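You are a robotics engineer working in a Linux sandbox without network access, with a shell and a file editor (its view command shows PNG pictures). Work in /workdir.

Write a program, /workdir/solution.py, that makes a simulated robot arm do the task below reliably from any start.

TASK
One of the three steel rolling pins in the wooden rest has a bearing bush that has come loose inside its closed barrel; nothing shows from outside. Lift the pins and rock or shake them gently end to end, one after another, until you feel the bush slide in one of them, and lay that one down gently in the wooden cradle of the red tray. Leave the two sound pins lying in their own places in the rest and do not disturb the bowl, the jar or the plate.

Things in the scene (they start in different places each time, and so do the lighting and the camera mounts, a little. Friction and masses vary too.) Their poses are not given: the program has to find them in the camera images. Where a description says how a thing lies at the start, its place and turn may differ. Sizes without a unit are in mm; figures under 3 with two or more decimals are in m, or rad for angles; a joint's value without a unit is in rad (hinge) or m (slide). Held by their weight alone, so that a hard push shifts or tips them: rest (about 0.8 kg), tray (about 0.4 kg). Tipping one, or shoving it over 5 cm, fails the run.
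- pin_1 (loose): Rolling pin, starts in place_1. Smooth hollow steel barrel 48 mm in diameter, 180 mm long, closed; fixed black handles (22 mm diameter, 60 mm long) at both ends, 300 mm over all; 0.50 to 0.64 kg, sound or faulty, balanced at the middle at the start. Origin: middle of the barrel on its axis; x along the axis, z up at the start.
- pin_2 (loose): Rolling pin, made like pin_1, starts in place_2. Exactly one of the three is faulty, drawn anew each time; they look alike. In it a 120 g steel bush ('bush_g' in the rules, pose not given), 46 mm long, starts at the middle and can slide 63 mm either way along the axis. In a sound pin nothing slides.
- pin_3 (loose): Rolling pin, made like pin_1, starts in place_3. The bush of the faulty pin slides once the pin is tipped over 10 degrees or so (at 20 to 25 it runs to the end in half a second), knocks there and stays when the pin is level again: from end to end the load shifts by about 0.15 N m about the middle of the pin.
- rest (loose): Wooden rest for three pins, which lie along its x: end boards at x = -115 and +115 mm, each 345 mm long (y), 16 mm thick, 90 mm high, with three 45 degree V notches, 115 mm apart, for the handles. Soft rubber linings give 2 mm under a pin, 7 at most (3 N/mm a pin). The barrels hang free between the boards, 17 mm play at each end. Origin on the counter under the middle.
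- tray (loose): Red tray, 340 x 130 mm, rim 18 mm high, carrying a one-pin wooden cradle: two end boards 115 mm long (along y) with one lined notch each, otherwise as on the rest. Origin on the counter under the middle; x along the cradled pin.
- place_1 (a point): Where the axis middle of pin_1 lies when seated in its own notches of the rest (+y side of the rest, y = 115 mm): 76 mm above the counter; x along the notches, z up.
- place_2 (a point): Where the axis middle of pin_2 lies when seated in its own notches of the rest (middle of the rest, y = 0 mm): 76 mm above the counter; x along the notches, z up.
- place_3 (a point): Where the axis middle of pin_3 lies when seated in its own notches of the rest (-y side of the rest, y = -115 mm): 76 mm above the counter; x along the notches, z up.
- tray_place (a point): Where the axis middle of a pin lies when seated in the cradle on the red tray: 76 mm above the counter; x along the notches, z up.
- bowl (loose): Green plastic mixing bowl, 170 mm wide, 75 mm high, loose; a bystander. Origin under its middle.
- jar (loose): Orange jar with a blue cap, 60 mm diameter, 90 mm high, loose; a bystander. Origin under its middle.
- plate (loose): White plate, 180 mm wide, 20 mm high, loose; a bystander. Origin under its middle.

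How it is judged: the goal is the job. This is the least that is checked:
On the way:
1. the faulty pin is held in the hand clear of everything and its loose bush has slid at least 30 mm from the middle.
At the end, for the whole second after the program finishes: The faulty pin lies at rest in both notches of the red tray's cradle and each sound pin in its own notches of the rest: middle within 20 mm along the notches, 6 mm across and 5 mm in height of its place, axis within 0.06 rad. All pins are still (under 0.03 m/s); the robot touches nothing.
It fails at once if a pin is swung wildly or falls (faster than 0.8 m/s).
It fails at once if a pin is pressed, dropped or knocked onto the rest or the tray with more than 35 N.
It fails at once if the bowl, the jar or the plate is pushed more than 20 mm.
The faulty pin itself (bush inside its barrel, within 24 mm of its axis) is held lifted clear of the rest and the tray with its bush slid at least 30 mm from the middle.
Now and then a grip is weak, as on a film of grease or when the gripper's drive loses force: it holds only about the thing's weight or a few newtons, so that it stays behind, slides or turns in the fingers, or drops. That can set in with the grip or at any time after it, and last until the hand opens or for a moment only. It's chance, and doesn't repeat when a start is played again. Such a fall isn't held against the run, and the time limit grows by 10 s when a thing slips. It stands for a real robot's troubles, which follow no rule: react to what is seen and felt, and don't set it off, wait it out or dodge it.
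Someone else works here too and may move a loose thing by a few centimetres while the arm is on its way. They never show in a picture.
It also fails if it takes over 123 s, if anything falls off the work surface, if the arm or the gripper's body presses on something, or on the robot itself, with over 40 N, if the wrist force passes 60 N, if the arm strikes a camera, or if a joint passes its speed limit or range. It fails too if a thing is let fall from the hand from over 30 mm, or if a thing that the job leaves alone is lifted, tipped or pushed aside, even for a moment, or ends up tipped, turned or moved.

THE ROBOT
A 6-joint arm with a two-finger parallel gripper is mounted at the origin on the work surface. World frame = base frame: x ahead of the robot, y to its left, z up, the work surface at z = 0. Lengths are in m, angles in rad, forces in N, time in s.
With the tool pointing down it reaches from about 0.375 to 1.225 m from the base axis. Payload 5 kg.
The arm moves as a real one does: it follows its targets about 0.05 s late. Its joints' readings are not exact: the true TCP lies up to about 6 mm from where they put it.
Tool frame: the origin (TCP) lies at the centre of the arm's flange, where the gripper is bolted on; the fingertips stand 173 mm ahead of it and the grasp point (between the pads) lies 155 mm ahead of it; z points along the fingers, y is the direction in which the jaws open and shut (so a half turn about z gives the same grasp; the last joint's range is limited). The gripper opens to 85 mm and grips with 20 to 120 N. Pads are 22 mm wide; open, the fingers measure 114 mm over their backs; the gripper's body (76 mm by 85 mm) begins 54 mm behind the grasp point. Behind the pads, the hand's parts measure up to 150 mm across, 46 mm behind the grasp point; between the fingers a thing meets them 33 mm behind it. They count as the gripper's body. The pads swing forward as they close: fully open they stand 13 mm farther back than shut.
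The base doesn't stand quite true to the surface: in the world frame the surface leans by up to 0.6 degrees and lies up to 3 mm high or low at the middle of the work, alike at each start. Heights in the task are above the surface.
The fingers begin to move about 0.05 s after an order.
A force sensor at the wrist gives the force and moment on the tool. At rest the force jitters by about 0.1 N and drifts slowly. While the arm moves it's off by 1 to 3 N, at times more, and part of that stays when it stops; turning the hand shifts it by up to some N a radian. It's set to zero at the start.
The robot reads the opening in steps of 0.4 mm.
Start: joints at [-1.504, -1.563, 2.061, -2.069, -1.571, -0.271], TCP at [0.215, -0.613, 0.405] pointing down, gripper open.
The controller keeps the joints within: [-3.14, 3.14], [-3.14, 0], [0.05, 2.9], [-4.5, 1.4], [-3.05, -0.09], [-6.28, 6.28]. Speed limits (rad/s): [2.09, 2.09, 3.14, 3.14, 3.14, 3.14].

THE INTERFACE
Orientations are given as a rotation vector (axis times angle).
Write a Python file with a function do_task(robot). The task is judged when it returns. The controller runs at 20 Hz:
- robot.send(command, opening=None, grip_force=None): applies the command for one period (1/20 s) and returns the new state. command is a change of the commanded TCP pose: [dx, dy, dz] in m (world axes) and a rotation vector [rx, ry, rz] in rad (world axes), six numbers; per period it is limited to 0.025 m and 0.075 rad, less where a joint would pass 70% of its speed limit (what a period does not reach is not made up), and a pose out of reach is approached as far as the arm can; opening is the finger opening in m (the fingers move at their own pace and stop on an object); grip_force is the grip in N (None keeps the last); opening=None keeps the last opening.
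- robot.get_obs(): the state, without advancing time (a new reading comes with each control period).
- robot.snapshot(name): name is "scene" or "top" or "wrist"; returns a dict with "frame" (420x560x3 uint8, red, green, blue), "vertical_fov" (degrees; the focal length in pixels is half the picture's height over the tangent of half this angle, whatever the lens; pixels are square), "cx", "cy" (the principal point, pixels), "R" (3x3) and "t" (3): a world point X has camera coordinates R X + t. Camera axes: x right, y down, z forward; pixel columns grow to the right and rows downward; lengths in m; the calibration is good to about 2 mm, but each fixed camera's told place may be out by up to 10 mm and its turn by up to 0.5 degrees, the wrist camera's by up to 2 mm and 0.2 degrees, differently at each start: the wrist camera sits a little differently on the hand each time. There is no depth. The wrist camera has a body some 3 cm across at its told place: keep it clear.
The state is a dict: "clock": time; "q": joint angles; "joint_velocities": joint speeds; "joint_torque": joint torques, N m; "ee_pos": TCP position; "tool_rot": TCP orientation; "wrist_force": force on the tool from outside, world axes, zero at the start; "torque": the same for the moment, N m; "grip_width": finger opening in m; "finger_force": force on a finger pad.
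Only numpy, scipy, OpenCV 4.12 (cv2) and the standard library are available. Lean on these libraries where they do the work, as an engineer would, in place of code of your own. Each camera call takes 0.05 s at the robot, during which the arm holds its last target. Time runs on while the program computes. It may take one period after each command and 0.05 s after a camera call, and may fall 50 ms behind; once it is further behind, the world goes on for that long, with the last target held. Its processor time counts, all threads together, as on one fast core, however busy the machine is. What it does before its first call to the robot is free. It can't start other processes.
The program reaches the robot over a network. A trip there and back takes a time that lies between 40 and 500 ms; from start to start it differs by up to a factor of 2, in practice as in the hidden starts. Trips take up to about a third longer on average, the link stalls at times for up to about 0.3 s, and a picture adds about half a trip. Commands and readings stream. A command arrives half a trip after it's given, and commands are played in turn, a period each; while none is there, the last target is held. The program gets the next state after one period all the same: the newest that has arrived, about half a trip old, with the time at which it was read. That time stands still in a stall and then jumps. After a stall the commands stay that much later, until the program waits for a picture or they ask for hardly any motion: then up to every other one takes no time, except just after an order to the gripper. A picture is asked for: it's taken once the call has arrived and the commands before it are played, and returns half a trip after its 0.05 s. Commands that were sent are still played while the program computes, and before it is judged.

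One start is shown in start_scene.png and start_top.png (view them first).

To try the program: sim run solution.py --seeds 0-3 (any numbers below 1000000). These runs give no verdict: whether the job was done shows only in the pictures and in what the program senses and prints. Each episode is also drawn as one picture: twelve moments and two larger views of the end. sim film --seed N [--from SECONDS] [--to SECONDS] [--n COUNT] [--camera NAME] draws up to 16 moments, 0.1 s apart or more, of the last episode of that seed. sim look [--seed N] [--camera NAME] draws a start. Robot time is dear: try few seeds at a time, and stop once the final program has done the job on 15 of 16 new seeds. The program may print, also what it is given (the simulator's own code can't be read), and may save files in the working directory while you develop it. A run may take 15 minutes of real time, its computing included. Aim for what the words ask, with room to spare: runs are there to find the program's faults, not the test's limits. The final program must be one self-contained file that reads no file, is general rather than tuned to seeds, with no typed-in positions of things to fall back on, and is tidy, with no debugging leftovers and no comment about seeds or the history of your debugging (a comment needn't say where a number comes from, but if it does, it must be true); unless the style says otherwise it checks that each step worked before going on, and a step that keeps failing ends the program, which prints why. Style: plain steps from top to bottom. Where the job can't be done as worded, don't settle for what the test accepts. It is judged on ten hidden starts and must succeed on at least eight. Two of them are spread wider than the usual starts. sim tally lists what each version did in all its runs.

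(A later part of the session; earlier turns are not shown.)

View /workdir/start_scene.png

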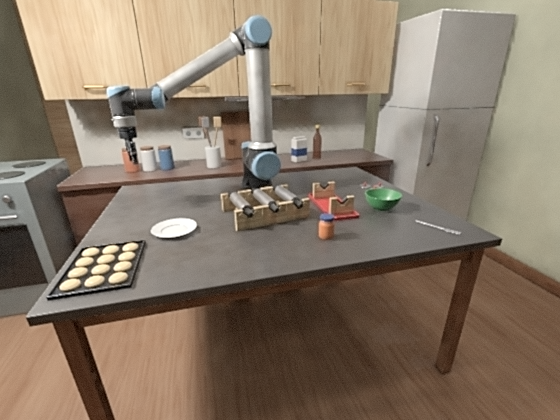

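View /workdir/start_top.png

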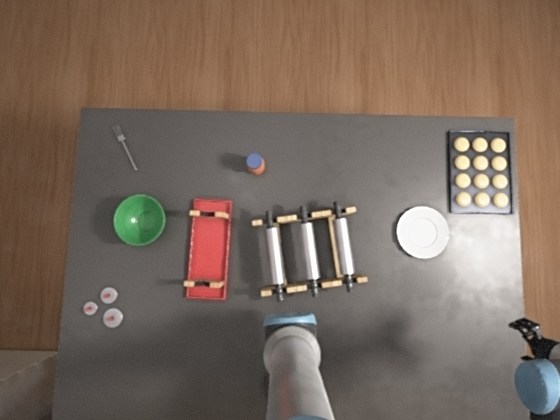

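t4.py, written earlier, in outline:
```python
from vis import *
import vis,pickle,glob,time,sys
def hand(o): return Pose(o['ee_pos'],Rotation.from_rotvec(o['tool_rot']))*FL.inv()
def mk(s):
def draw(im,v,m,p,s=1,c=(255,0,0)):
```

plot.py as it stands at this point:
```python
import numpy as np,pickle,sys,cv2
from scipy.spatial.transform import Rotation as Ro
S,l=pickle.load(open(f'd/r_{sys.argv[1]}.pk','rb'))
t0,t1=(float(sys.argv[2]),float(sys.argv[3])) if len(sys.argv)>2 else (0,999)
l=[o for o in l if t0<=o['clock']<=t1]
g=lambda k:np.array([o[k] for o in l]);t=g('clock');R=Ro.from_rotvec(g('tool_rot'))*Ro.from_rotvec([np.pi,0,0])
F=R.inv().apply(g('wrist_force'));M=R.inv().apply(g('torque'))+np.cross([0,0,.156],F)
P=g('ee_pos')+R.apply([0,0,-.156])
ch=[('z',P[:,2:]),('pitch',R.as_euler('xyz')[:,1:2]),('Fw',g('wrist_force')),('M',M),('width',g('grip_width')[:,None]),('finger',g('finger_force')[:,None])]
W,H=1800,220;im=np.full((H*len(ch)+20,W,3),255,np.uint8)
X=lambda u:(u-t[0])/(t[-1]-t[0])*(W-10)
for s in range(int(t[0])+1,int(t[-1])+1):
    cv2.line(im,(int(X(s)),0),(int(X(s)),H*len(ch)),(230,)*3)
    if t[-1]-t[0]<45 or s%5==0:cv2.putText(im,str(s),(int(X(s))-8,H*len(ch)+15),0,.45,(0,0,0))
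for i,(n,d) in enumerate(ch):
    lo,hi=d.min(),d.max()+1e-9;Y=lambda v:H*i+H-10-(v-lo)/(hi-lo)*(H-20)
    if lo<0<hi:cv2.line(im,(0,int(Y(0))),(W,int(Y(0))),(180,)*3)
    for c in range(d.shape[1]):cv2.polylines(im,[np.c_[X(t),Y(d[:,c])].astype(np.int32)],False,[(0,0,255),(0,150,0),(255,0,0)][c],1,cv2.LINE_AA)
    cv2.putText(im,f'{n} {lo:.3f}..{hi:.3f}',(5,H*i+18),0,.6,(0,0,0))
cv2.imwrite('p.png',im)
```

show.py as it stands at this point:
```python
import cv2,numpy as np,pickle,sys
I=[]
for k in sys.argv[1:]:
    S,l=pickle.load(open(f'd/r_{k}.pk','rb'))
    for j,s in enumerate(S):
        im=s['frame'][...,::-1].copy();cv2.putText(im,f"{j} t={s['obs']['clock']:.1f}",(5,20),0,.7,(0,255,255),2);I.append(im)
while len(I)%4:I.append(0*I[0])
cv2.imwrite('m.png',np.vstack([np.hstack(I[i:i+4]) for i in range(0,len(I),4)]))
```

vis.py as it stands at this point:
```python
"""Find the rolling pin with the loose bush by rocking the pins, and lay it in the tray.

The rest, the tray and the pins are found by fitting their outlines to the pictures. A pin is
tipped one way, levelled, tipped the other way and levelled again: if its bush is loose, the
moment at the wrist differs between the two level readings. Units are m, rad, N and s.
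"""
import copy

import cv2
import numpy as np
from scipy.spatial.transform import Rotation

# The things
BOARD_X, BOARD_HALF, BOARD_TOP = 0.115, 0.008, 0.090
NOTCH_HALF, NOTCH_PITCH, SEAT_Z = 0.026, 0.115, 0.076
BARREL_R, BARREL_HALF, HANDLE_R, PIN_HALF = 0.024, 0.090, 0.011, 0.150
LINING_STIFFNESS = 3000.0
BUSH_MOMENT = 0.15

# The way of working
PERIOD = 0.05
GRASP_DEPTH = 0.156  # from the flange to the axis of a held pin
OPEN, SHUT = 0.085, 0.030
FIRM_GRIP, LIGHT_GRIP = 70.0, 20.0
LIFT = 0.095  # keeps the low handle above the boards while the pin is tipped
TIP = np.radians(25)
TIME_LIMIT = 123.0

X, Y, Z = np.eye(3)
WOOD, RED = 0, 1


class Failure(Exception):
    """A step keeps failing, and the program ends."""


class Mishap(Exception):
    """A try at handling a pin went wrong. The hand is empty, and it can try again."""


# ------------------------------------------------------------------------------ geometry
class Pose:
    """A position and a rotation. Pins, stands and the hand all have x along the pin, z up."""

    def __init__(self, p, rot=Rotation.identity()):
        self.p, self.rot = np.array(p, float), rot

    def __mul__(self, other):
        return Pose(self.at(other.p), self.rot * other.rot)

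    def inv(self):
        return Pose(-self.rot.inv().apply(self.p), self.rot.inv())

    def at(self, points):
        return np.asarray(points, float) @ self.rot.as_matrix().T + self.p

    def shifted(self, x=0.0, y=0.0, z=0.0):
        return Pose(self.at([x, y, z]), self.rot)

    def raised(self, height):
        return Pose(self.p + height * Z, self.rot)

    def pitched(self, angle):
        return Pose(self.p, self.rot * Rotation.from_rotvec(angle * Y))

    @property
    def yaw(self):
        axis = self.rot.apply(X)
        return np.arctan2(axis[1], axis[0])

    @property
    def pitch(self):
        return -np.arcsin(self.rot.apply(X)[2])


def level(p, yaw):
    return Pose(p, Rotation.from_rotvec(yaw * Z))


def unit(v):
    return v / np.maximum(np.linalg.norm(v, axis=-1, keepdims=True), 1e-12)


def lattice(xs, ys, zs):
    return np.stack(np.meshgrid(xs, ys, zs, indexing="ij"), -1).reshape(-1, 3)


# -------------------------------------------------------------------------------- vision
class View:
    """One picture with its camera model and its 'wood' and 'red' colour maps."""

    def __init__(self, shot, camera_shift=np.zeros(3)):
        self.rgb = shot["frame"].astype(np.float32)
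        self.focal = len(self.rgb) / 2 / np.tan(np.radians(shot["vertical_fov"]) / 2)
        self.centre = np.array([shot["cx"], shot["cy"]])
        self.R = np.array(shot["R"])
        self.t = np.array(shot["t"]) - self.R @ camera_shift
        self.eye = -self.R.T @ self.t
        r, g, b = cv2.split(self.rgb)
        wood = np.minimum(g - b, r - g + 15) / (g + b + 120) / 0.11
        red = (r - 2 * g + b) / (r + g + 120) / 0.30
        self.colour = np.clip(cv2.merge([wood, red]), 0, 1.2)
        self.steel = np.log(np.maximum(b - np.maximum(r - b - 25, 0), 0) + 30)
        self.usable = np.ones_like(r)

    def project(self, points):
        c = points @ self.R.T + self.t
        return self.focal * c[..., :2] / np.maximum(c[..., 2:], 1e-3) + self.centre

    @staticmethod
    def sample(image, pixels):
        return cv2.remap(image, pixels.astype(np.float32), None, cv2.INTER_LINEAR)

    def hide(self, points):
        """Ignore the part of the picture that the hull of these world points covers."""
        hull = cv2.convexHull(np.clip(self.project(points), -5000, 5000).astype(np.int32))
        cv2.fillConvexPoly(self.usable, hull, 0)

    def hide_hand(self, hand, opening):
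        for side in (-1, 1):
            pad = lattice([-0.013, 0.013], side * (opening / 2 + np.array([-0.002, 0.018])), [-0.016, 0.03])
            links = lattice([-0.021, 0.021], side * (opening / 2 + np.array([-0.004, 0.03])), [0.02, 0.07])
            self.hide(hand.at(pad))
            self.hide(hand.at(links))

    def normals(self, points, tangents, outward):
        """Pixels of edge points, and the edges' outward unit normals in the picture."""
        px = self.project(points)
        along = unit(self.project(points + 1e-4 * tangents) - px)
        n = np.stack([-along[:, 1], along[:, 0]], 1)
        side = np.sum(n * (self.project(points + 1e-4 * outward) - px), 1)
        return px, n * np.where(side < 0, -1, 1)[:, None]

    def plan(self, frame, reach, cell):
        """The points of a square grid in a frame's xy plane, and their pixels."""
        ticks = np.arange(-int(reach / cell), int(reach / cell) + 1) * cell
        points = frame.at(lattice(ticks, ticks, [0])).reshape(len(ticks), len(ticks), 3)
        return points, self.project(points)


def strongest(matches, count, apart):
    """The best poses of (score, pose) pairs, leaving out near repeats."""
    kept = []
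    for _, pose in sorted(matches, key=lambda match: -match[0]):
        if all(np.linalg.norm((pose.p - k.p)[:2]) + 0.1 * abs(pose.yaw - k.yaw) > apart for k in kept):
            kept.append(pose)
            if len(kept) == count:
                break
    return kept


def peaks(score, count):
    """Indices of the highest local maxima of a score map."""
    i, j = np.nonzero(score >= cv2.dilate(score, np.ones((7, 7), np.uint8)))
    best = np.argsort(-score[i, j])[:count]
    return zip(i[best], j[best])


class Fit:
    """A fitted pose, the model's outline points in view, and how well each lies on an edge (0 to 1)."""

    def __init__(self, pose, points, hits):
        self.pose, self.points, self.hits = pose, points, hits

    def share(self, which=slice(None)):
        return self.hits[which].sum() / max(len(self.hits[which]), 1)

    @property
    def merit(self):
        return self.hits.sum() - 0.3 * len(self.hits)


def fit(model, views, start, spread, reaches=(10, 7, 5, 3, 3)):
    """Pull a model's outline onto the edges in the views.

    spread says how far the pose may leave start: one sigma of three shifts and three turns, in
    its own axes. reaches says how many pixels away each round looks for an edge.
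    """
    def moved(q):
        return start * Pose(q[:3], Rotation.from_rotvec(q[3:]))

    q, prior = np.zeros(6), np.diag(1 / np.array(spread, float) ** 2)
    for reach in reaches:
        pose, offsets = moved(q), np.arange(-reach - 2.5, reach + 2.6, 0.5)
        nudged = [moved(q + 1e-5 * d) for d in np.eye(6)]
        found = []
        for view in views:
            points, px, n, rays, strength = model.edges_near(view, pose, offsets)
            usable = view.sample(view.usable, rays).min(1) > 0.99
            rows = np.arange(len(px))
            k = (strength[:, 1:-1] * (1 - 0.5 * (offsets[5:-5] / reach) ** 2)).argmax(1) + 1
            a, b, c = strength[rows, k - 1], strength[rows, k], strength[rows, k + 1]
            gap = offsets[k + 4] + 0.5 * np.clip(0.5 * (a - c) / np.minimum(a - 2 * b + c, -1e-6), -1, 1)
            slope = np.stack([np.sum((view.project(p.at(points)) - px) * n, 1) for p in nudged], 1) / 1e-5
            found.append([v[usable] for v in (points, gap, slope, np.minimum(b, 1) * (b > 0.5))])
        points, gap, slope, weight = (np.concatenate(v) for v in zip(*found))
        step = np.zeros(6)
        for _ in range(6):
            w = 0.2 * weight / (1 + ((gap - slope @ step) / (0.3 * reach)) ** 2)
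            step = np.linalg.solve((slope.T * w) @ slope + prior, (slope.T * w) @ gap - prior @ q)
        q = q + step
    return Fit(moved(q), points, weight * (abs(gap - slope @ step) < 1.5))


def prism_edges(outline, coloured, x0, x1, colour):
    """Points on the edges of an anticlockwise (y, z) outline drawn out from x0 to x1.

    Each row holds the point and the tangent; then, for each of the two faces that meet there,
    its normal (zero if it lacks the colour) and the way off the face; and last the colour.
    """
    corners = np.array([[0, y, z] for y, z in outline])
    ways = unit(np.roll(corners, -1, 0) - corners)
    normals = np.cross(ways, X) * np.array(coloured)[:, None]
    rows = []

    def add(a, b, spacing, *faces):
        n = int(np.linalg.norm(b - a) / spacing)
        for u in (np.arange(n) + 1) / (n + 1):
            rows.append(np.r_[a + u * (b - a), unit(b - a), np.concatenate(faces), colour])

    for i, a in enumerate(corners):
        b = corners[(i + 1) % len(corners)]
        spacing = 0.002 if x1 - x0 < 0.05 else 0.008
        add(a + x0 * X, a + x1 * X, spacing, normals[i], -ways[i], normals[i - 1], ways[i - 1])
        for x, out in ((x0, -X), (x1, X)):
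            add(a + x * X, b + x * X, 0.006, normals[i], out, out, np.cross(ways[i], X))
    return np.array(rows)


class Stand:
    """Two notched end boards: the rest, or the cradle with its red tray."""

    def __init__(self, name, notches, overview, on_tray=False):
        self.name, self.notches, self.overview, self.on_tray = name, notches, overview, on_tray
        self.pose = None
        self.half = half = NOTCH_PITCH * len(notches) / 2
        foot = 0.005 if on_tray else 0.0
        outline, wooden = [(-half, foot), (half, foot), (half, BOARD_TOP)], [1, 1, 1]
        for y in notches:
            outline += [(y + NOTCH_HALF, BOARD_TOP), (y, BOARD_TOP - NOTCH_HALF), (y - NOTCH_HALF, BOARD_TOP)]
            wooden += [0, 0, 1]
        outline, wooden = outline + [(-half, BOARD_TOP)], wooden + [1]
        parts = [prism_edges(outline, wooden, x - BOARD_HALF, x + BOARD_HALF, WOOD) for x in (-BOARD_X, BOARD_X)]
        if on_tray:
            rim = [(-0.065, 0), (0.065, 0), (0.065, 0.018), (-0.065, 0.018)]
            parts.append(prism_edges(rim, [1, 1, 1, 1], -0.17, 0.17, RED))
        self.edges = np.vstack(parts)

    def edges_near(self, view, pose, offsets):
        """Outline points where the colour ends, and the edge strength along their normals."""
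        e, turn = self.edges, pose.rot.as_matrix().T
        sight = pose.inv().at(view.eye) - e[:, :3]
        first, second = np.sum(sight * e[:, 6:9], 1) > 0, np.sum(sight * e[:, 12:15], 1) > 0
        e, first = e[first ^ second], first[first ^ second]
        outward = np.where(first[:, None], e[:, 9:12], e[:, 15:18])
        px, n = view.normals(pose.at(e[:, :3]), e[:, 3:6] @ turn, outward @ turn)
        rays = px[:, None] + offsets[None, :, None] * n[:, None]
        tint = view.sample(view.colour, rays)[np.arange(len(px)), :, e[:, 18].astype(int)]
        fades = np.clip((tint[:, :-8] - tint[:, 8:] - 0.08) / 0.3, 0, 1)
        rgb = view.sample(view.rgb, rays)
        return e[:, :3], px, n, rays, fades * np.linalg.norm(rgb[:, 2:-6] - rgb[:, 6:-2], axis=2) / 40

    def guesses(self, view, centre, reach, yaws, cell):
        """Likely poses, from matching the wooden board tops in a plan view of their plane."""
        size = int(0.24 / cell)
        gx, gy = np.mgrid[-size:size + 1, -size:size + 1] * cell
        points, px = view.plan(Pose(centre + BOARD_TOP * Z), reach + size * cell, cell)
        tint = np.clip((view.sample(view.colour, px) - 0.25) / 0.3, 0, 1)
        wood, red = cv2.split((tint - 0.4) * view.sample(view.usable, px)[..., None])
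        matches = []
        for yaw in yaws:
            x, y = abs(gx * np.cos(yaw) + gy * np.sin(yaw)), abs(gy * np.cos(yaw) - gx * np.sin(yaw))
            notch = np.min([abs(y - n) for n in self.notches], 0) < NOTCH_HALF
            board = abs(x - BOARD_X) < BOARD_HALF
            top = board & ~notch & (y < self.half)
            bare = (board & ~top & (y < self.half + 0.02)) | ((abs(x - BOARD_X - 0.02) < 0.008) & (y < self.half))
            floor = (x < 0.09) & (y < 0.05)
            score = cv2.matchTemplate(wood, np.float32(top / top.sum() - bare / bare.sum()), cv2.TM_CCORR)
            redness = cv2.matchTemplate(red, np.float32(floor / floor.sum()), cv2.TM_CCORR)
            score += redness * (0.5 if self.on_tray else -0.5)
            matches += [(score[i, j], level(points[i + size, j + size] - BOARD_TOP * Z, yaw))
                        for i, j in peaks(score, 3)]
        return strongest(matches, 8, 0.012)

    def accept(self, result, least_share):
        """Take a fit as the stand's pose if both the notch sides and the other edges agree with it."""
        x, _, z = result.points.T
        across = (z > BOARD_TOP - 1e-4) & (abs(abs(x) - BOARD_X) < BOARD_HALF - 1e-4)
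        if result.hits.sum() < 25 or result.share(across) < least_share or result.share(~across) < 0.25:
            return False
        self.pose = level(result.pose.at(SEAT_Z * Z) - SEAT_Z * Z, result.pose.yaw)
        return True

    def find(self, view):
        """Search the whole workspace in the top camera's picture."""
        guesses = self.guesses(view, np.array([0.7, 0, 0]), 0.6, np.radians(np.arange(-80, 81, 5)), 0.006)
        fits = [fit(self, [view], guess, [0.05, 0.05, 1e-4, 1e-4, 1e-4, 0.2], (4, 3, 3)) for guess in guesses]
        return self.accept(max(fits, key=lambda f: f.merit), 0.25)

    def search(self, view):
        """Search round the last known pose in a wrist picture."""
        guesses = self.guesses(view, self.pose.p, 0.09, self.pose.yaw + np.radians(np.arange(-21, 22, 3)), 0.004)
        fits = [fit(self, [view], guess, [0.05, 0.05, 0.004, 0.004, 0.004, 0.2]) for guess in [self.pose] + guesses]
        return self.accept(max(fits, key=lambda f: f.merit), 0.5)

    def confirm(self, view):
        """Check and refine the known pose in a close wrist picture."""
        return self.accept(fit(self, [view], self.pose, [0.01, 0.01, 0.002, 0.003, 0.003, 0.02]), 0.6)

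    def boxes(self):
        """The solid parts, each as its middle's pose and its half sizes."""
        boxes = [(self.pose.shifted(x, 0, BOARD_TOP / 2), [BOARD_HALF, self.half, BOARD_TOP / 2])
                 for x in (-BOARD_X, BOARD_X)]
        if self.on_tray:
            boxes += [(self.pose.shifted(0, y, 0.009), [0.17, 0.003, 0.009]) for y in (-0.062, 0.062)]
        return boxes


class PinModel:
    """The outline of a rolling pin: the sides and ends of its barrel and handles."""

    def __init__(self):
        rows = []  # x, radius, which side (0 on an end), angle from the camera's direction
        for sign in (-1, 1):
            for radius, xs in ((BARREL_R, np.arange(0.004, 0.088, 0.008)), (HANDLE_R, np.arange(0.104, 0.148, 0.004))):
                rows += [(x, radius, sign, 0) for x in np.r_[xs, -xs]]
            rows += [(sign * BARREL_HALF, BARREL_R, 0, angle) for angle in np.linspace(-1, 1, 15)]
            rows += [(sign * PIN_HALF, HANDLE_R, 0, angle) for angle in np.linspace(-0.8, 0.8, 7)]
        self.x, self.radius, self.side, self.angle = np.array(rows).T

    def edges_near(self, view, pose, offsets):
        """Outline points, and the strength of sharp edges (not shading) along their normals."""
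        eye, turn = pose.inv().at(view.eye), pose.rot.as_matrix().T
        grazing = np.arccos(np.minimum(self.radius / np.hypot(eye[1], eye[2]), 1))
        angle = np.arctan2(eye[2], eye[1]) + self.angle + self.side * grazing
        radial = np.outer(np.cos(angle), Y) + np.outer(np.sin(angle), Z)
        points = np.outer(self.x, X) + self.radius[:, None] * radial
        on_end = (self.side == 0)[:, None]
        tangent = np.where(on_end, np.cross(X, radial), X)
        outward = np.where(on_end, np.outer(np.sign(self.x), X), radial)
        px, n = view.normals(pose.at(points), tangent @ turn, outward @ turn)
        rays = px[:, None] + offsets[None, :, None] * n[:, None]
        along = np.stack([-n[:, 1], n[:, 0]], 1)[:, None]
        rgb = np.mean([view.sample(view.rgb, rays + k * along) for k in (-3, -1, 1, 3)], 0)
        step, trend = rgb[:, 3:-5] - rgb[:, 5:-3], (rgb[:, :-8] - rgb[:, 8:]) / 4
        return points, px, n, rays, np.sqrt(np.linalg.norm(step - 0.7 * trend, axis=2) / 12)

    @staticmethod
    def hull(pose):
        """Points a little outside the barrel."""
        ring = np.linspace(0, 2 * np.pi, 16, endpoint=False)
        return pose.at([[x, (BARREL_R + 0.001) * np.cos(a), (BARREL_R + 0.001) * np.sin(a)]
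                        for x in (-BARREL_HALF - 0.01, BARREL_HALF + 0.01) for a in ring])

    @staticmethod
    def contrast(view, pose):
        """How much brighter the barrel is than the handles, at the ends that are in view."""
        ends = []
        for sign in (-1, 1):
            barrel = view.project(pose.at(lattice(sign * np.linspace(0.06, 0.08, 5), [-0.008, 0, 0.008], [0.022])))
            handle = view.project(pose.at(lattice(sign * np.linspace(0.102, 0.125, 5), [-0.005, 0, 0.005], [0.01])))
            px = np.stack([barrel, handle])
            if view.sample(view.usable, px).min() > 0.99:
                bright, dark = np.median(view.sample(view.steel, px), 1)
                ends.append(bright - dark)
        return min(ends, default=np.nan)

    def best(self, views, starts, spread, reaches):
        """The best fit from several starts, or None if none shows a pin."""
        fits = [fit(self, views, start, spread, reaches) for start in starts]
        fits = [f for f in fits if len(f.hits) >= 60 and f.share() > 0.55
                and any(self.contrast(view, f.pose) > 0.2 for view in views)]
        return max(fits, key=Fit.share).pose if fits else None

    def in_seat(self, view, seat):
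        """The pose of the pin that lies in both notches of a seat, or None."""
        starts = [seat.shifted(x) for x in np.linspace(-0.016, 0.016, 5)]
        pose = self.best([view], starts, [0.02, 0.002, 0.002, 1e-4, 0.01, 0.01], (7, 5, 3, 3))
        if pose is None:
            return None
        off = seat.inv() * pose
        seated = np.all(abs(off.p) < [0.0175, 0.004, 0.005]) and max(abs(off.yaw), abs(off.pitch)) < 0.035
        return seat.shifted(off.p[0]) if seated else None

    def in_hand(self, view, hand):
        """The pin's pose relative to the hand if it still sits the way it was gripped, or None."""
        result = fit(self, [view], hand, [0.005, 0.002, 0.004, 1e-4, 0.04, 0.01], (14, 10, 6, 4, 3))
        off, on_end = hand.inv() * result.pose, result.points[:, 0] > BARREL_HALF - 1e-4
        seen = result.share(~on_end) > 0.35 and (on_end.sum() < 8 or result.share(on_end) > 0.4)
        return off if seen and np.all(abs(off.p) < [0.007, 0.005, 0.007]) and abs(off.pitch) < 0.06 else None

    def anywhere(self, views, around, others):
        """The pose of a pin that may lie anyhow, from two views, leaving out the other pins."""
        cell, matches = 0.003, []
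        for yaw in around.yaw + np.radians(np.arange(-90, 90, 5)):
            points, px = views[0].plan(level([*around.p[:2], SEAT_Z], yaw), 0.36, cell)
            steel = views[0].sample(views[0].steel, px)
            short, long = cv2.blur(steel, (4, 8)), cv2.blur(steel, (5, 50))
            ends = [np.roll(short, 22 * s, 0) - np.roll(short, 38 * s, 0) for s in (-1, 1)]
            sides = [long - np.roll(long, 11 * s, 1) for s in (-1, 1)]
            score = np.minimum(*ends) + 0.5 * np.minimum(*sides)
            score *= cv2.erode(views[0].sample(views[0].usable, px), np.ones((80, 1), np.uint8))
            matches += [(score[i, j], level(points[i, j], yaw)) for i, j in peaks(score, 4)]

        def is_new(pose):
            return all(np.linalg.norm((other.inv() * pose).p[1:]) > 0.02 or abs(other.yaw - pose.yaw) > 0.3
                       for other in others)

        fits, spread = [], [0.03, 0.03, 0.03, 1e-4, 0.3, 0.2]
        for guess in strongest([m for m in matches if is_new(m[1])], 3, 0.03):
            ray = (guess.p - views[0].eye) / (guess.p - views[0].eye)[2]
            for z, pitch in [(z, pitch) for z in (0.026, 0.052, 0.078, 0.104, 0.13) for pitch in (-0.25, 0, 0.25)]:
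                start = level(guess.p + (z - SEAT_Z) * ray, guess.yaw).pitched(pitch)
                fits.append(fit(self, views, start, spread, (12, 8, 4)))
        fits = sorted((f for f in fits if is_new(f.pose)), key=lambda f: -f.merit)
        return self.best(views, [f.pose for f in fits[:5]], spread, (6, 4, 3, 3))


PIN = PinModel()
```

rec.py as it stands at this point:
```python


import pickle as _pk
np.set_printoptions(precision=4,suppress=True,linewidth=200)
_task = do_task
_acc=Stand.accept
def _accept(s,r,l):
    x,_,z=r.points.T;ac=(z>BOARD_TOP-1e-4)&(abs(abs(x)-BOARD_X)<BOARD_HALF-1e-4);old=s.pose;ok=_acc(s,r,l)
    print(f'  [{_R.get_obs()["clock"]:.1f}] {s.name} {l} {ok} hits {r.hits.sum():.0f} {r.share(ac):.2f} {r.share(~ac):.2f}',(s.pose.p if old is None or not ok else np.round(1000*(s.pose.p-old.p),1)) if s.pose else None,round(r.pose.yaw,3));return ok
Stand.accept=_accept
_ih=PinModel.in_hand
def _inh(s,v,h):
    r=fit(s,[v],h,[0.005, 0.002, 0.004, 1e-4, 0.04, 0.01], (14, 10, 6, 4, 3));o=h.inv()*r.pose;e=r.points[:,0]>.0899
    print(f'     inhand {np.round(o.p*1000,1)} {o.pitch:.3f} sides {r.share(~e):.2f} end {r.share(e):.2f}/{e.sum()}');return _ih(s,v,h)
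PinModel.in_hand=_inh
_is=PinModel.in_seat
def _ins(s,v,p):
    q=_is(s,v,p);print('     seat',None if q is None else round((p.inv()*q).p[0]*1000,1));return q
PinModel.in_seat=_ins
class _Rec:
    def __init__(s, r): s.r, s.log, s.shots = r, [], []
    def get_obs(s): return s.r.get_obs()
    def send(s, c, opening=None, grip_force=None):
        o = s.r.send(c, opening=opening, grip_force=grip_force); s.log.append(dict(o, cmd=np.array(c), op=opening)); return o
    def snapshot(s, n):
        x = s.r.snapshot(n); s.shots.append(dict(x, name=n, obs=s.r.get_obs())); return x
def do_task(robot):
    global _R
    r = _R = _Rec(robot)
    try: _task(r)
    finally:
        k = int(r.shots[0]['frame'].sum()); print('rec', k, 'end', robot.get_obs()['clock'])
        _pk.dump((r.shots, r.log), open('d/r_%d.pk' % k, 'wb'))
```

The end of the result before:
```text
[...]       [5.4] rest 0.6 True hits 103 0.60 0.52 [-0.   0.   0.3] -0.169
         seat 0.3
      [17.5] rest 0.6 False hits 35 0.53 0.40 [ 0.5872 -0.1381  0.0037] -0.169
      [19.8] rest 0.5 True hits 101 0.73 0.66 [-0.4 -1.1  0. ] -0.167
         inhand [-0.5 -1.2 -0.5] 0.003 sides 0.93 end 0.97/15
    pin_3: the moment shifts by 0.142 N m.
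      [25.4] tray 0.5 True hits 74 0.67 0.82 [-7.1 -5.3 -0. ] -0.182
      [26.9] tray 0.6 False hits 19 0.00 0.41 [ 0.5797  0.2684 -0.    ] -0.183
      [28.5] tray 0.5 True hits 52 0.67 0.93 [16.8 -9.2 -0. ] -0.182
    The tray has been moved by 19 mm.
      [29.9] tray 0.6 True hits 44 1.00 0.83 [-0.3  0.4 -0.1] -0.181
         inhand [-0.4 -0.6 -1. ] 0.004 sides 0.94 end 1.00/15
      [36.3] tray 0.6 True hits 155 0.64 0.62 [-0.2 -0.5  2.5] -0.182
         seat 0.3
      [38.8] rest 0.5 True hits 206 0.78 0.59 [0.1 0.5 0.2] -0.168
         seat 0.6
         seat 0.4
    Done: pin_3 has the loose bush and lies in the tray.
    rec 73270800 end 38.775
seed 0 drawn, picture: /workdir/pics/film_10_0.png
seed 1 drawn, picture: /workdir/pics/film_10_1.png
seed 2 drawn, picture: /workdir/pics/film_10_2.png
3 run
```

```bash
cd /workdir; cat > t5.py <<'E'
from t4 import *
import collections
D=collections.defaultdict(list);I=[]
for k in ('81082524','83771368','73270800'):
    S,l=pickle.load(open(f'd/r_{k}.pk','rb'))
    rest,tray=Stand('rest',(.115,0,-.115),0),Stand('tray',(0,),0,True)
    top=View(S[0]);rest.find(top),tray.find(top)
    for s in S[1:]:
        v=mk(s);h=hand(s['obs'])
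        if s['obs']['grip_width']<.06:continue
        m=min((rest,tray),key=lambda m:abs(m.pose.p[1]-h.p[1]-.03));m.search(v)
        r=fit(m,[v],m.pose,[.01,.01,.004,.004,.004,.02]);off=np.arange(-9.5,9.6,.5)
        P,px,n,rays,st=m.edges_near(v,r.pose,off);ok=v.sample(v.usable,rays).min(1)>.99
        g=off[st.argmax(1)+4];b=st.max(1);mm=np.linalg.norm(r.pose.at(P)-v.eye,axis=1)/v.focal*1000
        if h.p[2]<.25:
          for p,gg,bb,o,q in zip(P,g,b,ok,mm):
            if o and p[2]>.0899:
                key=(m.name,'cross',round(p[1],3)) if abs(abs(p[0])-.115)<.0079 else (m.name,'long',round(p[0],3))
                D[key].append((gg,gg*q,bb))
          im=cv2.resize(v.rgb[:140,:,::-1].astype(np.uint8),None,fx=3,fy=3,interpolation=cv2.INTER_CUBIC);draw(im,v,m,r.pose,3);I.append(im)
for k in sorted(D):print(k,len(D[k]),np.median(D[k],0),np.percentile(np.array(D[k])[:,2],20))
tile(I[:8:2],1)
E
OMP_NUM_THREADS=1 python3 t5.py
```

View /workdir/m.png

```text
('rest', 'cross', np.float64(-0.173)) 56 [0.     0.     1.9896] 1.790702223777771
('rest', 'cross', np.float64(-0.141)) 56 [2.     1.0901 1.6784] 1.479685664176941
('rest', 'cross', np.float64(-0.089)) 94 [1.     0.5323 2.7923] 1.806942892074585
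('rest', 'cross', np.float64(-0.026)) 91 [0.5    0.2778 2.3342] 1.907965898513794
('rest', 'cross', np.float64(0.026)) 98 [6.     3.619  2.4117] 1.443508005142212
('rest', 'cross', np.float64(0.089)) 43 [0.     0.     2.7526] 2.4354645729064943
('rest', 'cross', np.float64(0.141)) 43 [7.     4.2206 2.7401] 2.1352664470672607
('rest', 'cross', np.float64(0.173)) 8 [0.     0.     1.9627] 1.6414151191711426
('rest', 'long', np.float64(0.107)) 287 [0.     0.     2.0545] 0.8707402110099793
('tray', 'cross', np.float64(-0.058)) 21 [-1.     -0.5565  1.954 ] 1.4033572673797607
('tray', 'cross', np.float64(-0.026)) 21 [3.    1.613 1.898] 1.6126289367675781
('tray', 'cross', np.float64(0.026)) 21 [1.     0.5324 2.1528] 1.8419904708862305
('tray', 'cross', np.float64(0.058)) 21 [0.5    0.2669 2.2018] 2.023104190826416
('tray', 'long', np.float64(0.107)) 30 [-0.5    -0.274   2.2146] 1.784393882751465
```

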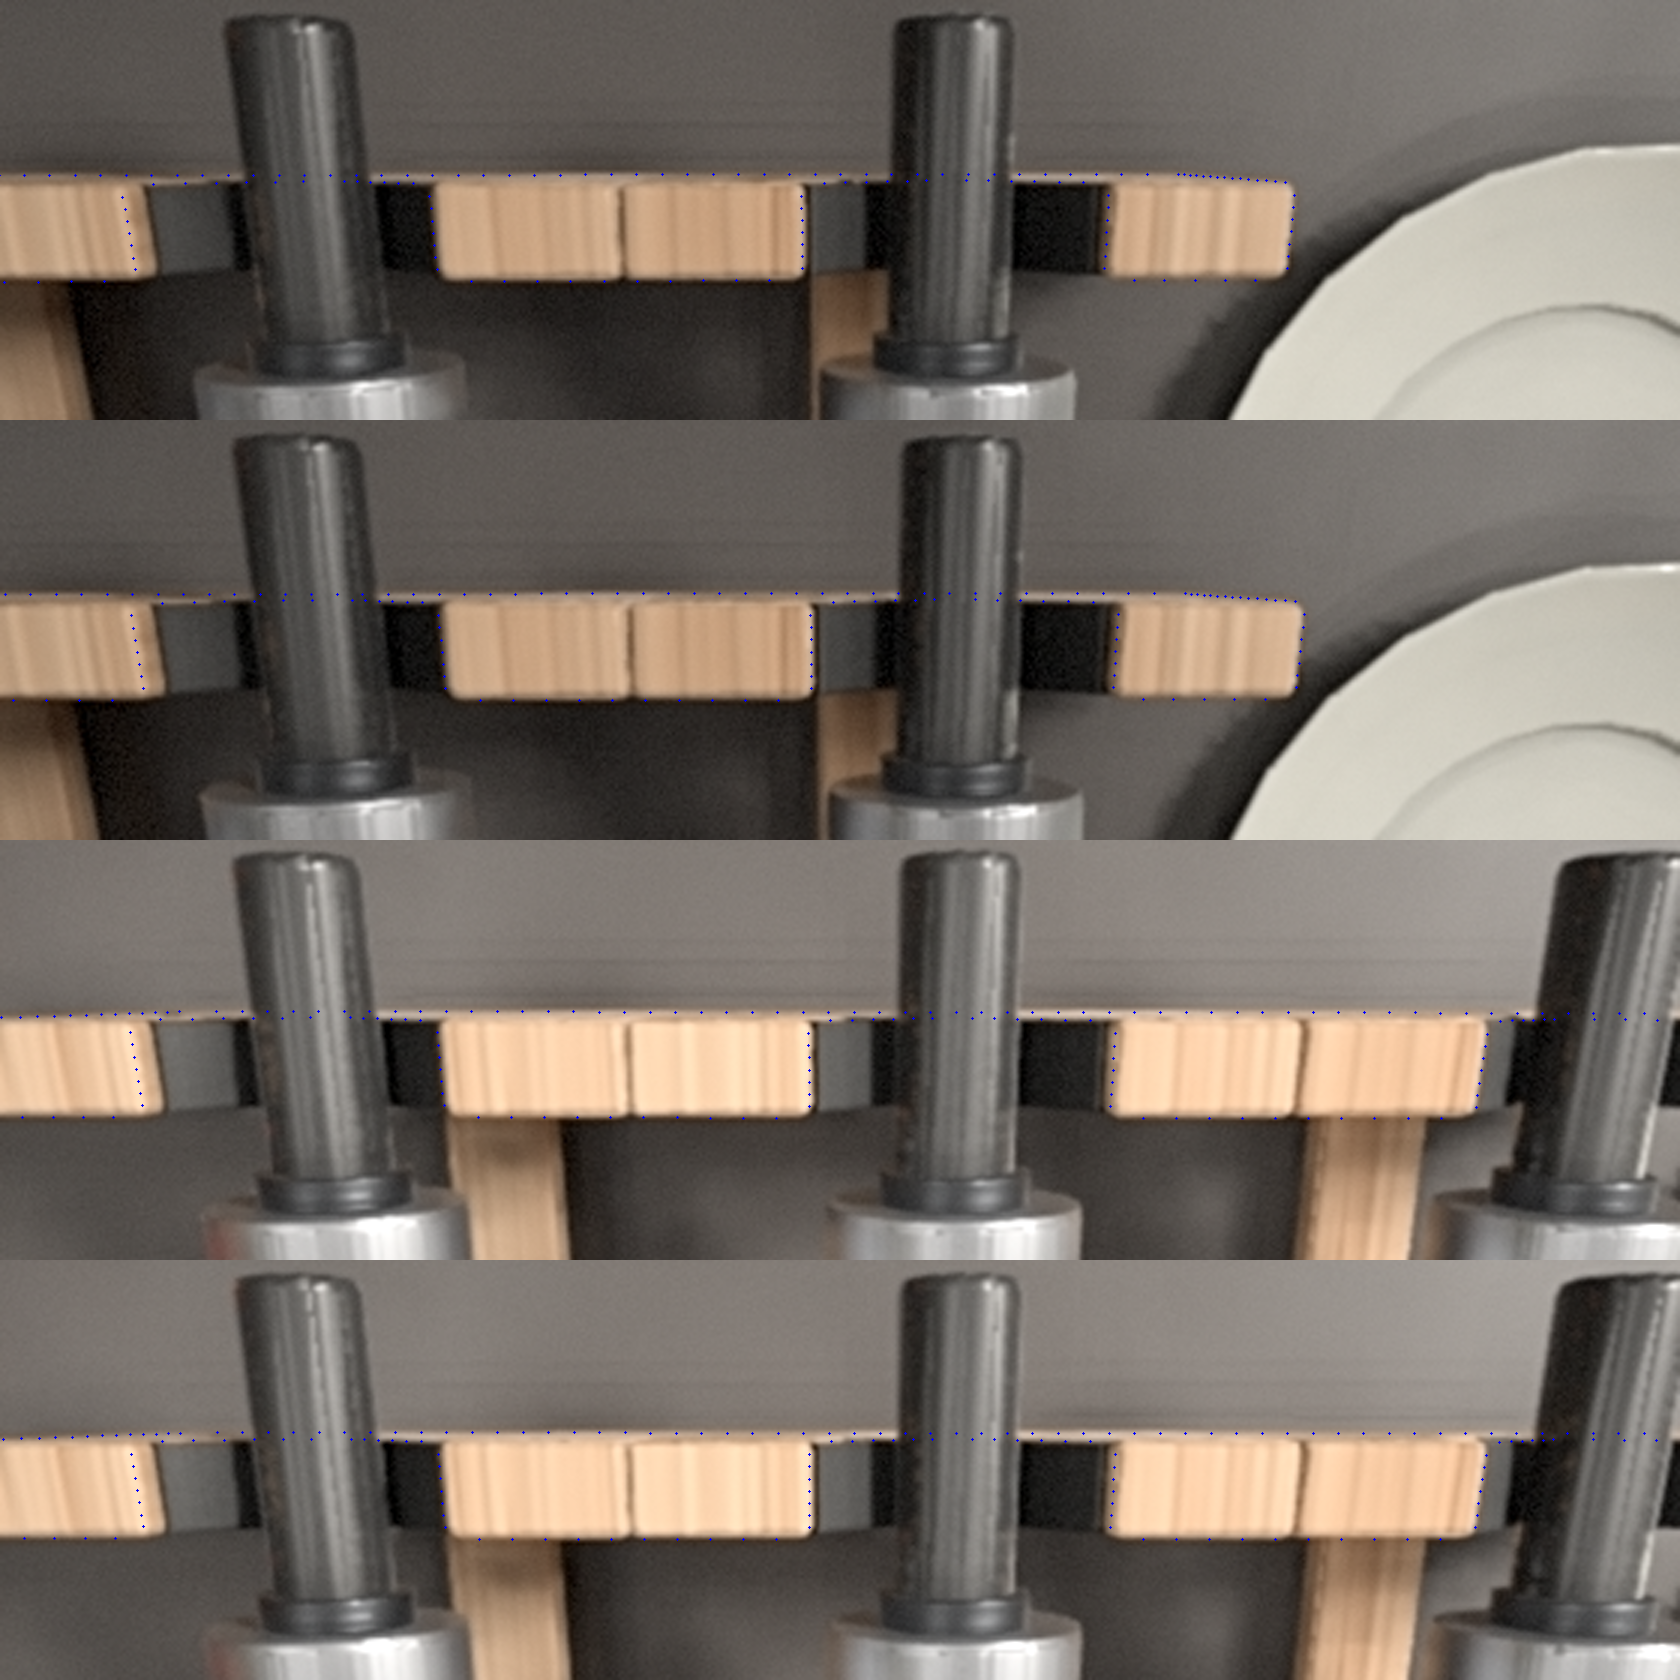

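```bash
cd /workdir; python3 - <<'E'
s=open('vis.py').read()
def rep(a,b):
    global s
    assert s.count(a)==1,a
    s=s.replace(a,b)
rep('''            outline += [(y + NOTCH_HALF, BOARD_TOP), (y, BOARD_TOP - NOTCH_HALF), (y - NOTCH_HALF, BOARD_TOP)]
            wooden += [0, 0, 1]
''','''            outline += [(y + NOTCH_HALF, BOARD_TOP), (y + NOTCH_HALF, LINING_TOP), (y, LINING_TOP - NOTCH_HALF),
                        (y - NOTCH_HALF, LINING_TOP), (y - NOTCH_HALF, BOARD_TOP)]
            wooden += [1, 0, 0, 1, 1]
''')
rep("NOTCH_HALF, NOTCH_PITCH, SEAT_Z = 0.026, 0.115, 0.076","NOTCH_HALF, NOTCH_PITCH, LINING_TOP, SEAT_Z = 0.0255, 0.115, 0.084, 0.076")
rep("(z > BOARD_TOP - 1e-4) & (abs(abs","(z > LINING_TOP - 1e-4) & (abs(abs")
open('vis.py','w').write(s)
E
sed -i 's/z>BOARD_TOP-1e-4/z>LINING_TOP-1e-4/' rec.py
sed -i 's/p\[2\]>.0899/p[2]>.0839/; s/round(p\[1\],3))/round(p[1],3),round(p[2],3))/' t5.py; OMP_NUM_THREADS=1 python3 t5.py; python3 plot.py 83771368 4 40
```

View /workdir/p.png

```text
('rest', 'cross', np.float64(-0.173), np.float64(0.09)) 56 [-0.5    -0.2807  1.9807] 1.7957820892333984
('rest', 'cross', np.float64(-0.14), np.float64(0.084)) 80 [-0.5    -0.387   1.7538] 1.574581789970398
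('rest', 'cross', np.float64(-0.09), np.float64(0.084)) 80 [-0.5    -0.2741  2.5505] 1.66876540184021
('rest', 'cross', np.float64(-0.09), np.float64(0.09)) 35 [-2.     -1.1714  3.095 ] 2.7425536155700683
('rest', 'cross', np.float64(-0.026), np.float64(0.084)) 50 [-0.25   -0.1389  2.0817] 1.752271366119385
('rest', 'cross', np.float64(-0.026), np.float64(0.09)) 56 [-1.     -0.5579  2.6398] 2.131896495819092
('rest', 'cross', np.float64(0.026), np.float64(0.084)) 107 [0.     0.     2.5033] 1.503326439857483
('rest', 'cross', np.float64(0.026), np.float64(0.09)) 7 [-2.5    -1.4687  2.5191] 2.331382131576538
('rest', 'cross', np.float64(0.09), np.float64(0.084)) 10 [0.     0.     2.6005] 2.3018678188323975
('rest', 'cross', np.float64(0.09), np.float64(0.09)) 35 [-0.5    -0.2783  2.7257] 2.3539988517761232
('rest', 'cross', np.float64(0.14), np.float64(0.084)) 45 [0.    0.    2.731] 2.3493131160736085
('rest', 'cross', np.float64(0.173), np.float64(0.09)) 7 [0.     0.     2.0035] 1.7447185516357422
('rest', 'long', np.float64(-0.107)) 9 [-1.     -0.7811  1.4386] 0.6022111654281617
('rest', 'long', np.float64(0.107)) 287 [0.     0.     2.0468] 0.8844098806381226
('rest', 'long', np.float64(0.123)) 9 [0.     0.     1.3757] 1.236555528640747
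('tray', 'cross', np.float64(-0.058), np.float64(0.09)) 21 [-1.     -0.5571  1.8348] 1.4277883768081665
('tray', 'cross', np.float64(-0.026), np.float64(0.084)) 26 [-0.5    -0.275   2.0625] 1.63778817653656
('tray', 'cross', np.float64(0.026), np.float64(0.084)) 27 [0.    0.    2.415] 1.7796578884124756
('tray', 'cross', np.float64(0.058), np.float64(0.09)) 21 [0.     0.     2.1264] 1.9370286464691162
('tray', 'long', np.float64(-0.107)) 6 [-1.     -0.7798  1.5799] 1.2846049070358276
('tray', 'long', np.float64(0.107)) 30 [-0.5    -0.2751  2.2872] 1.7523829698562623
('tray', 'long', np.float64(0.123)) 6 [-0.5    -0.2741  1.373 ] 1.2956223487854004
```

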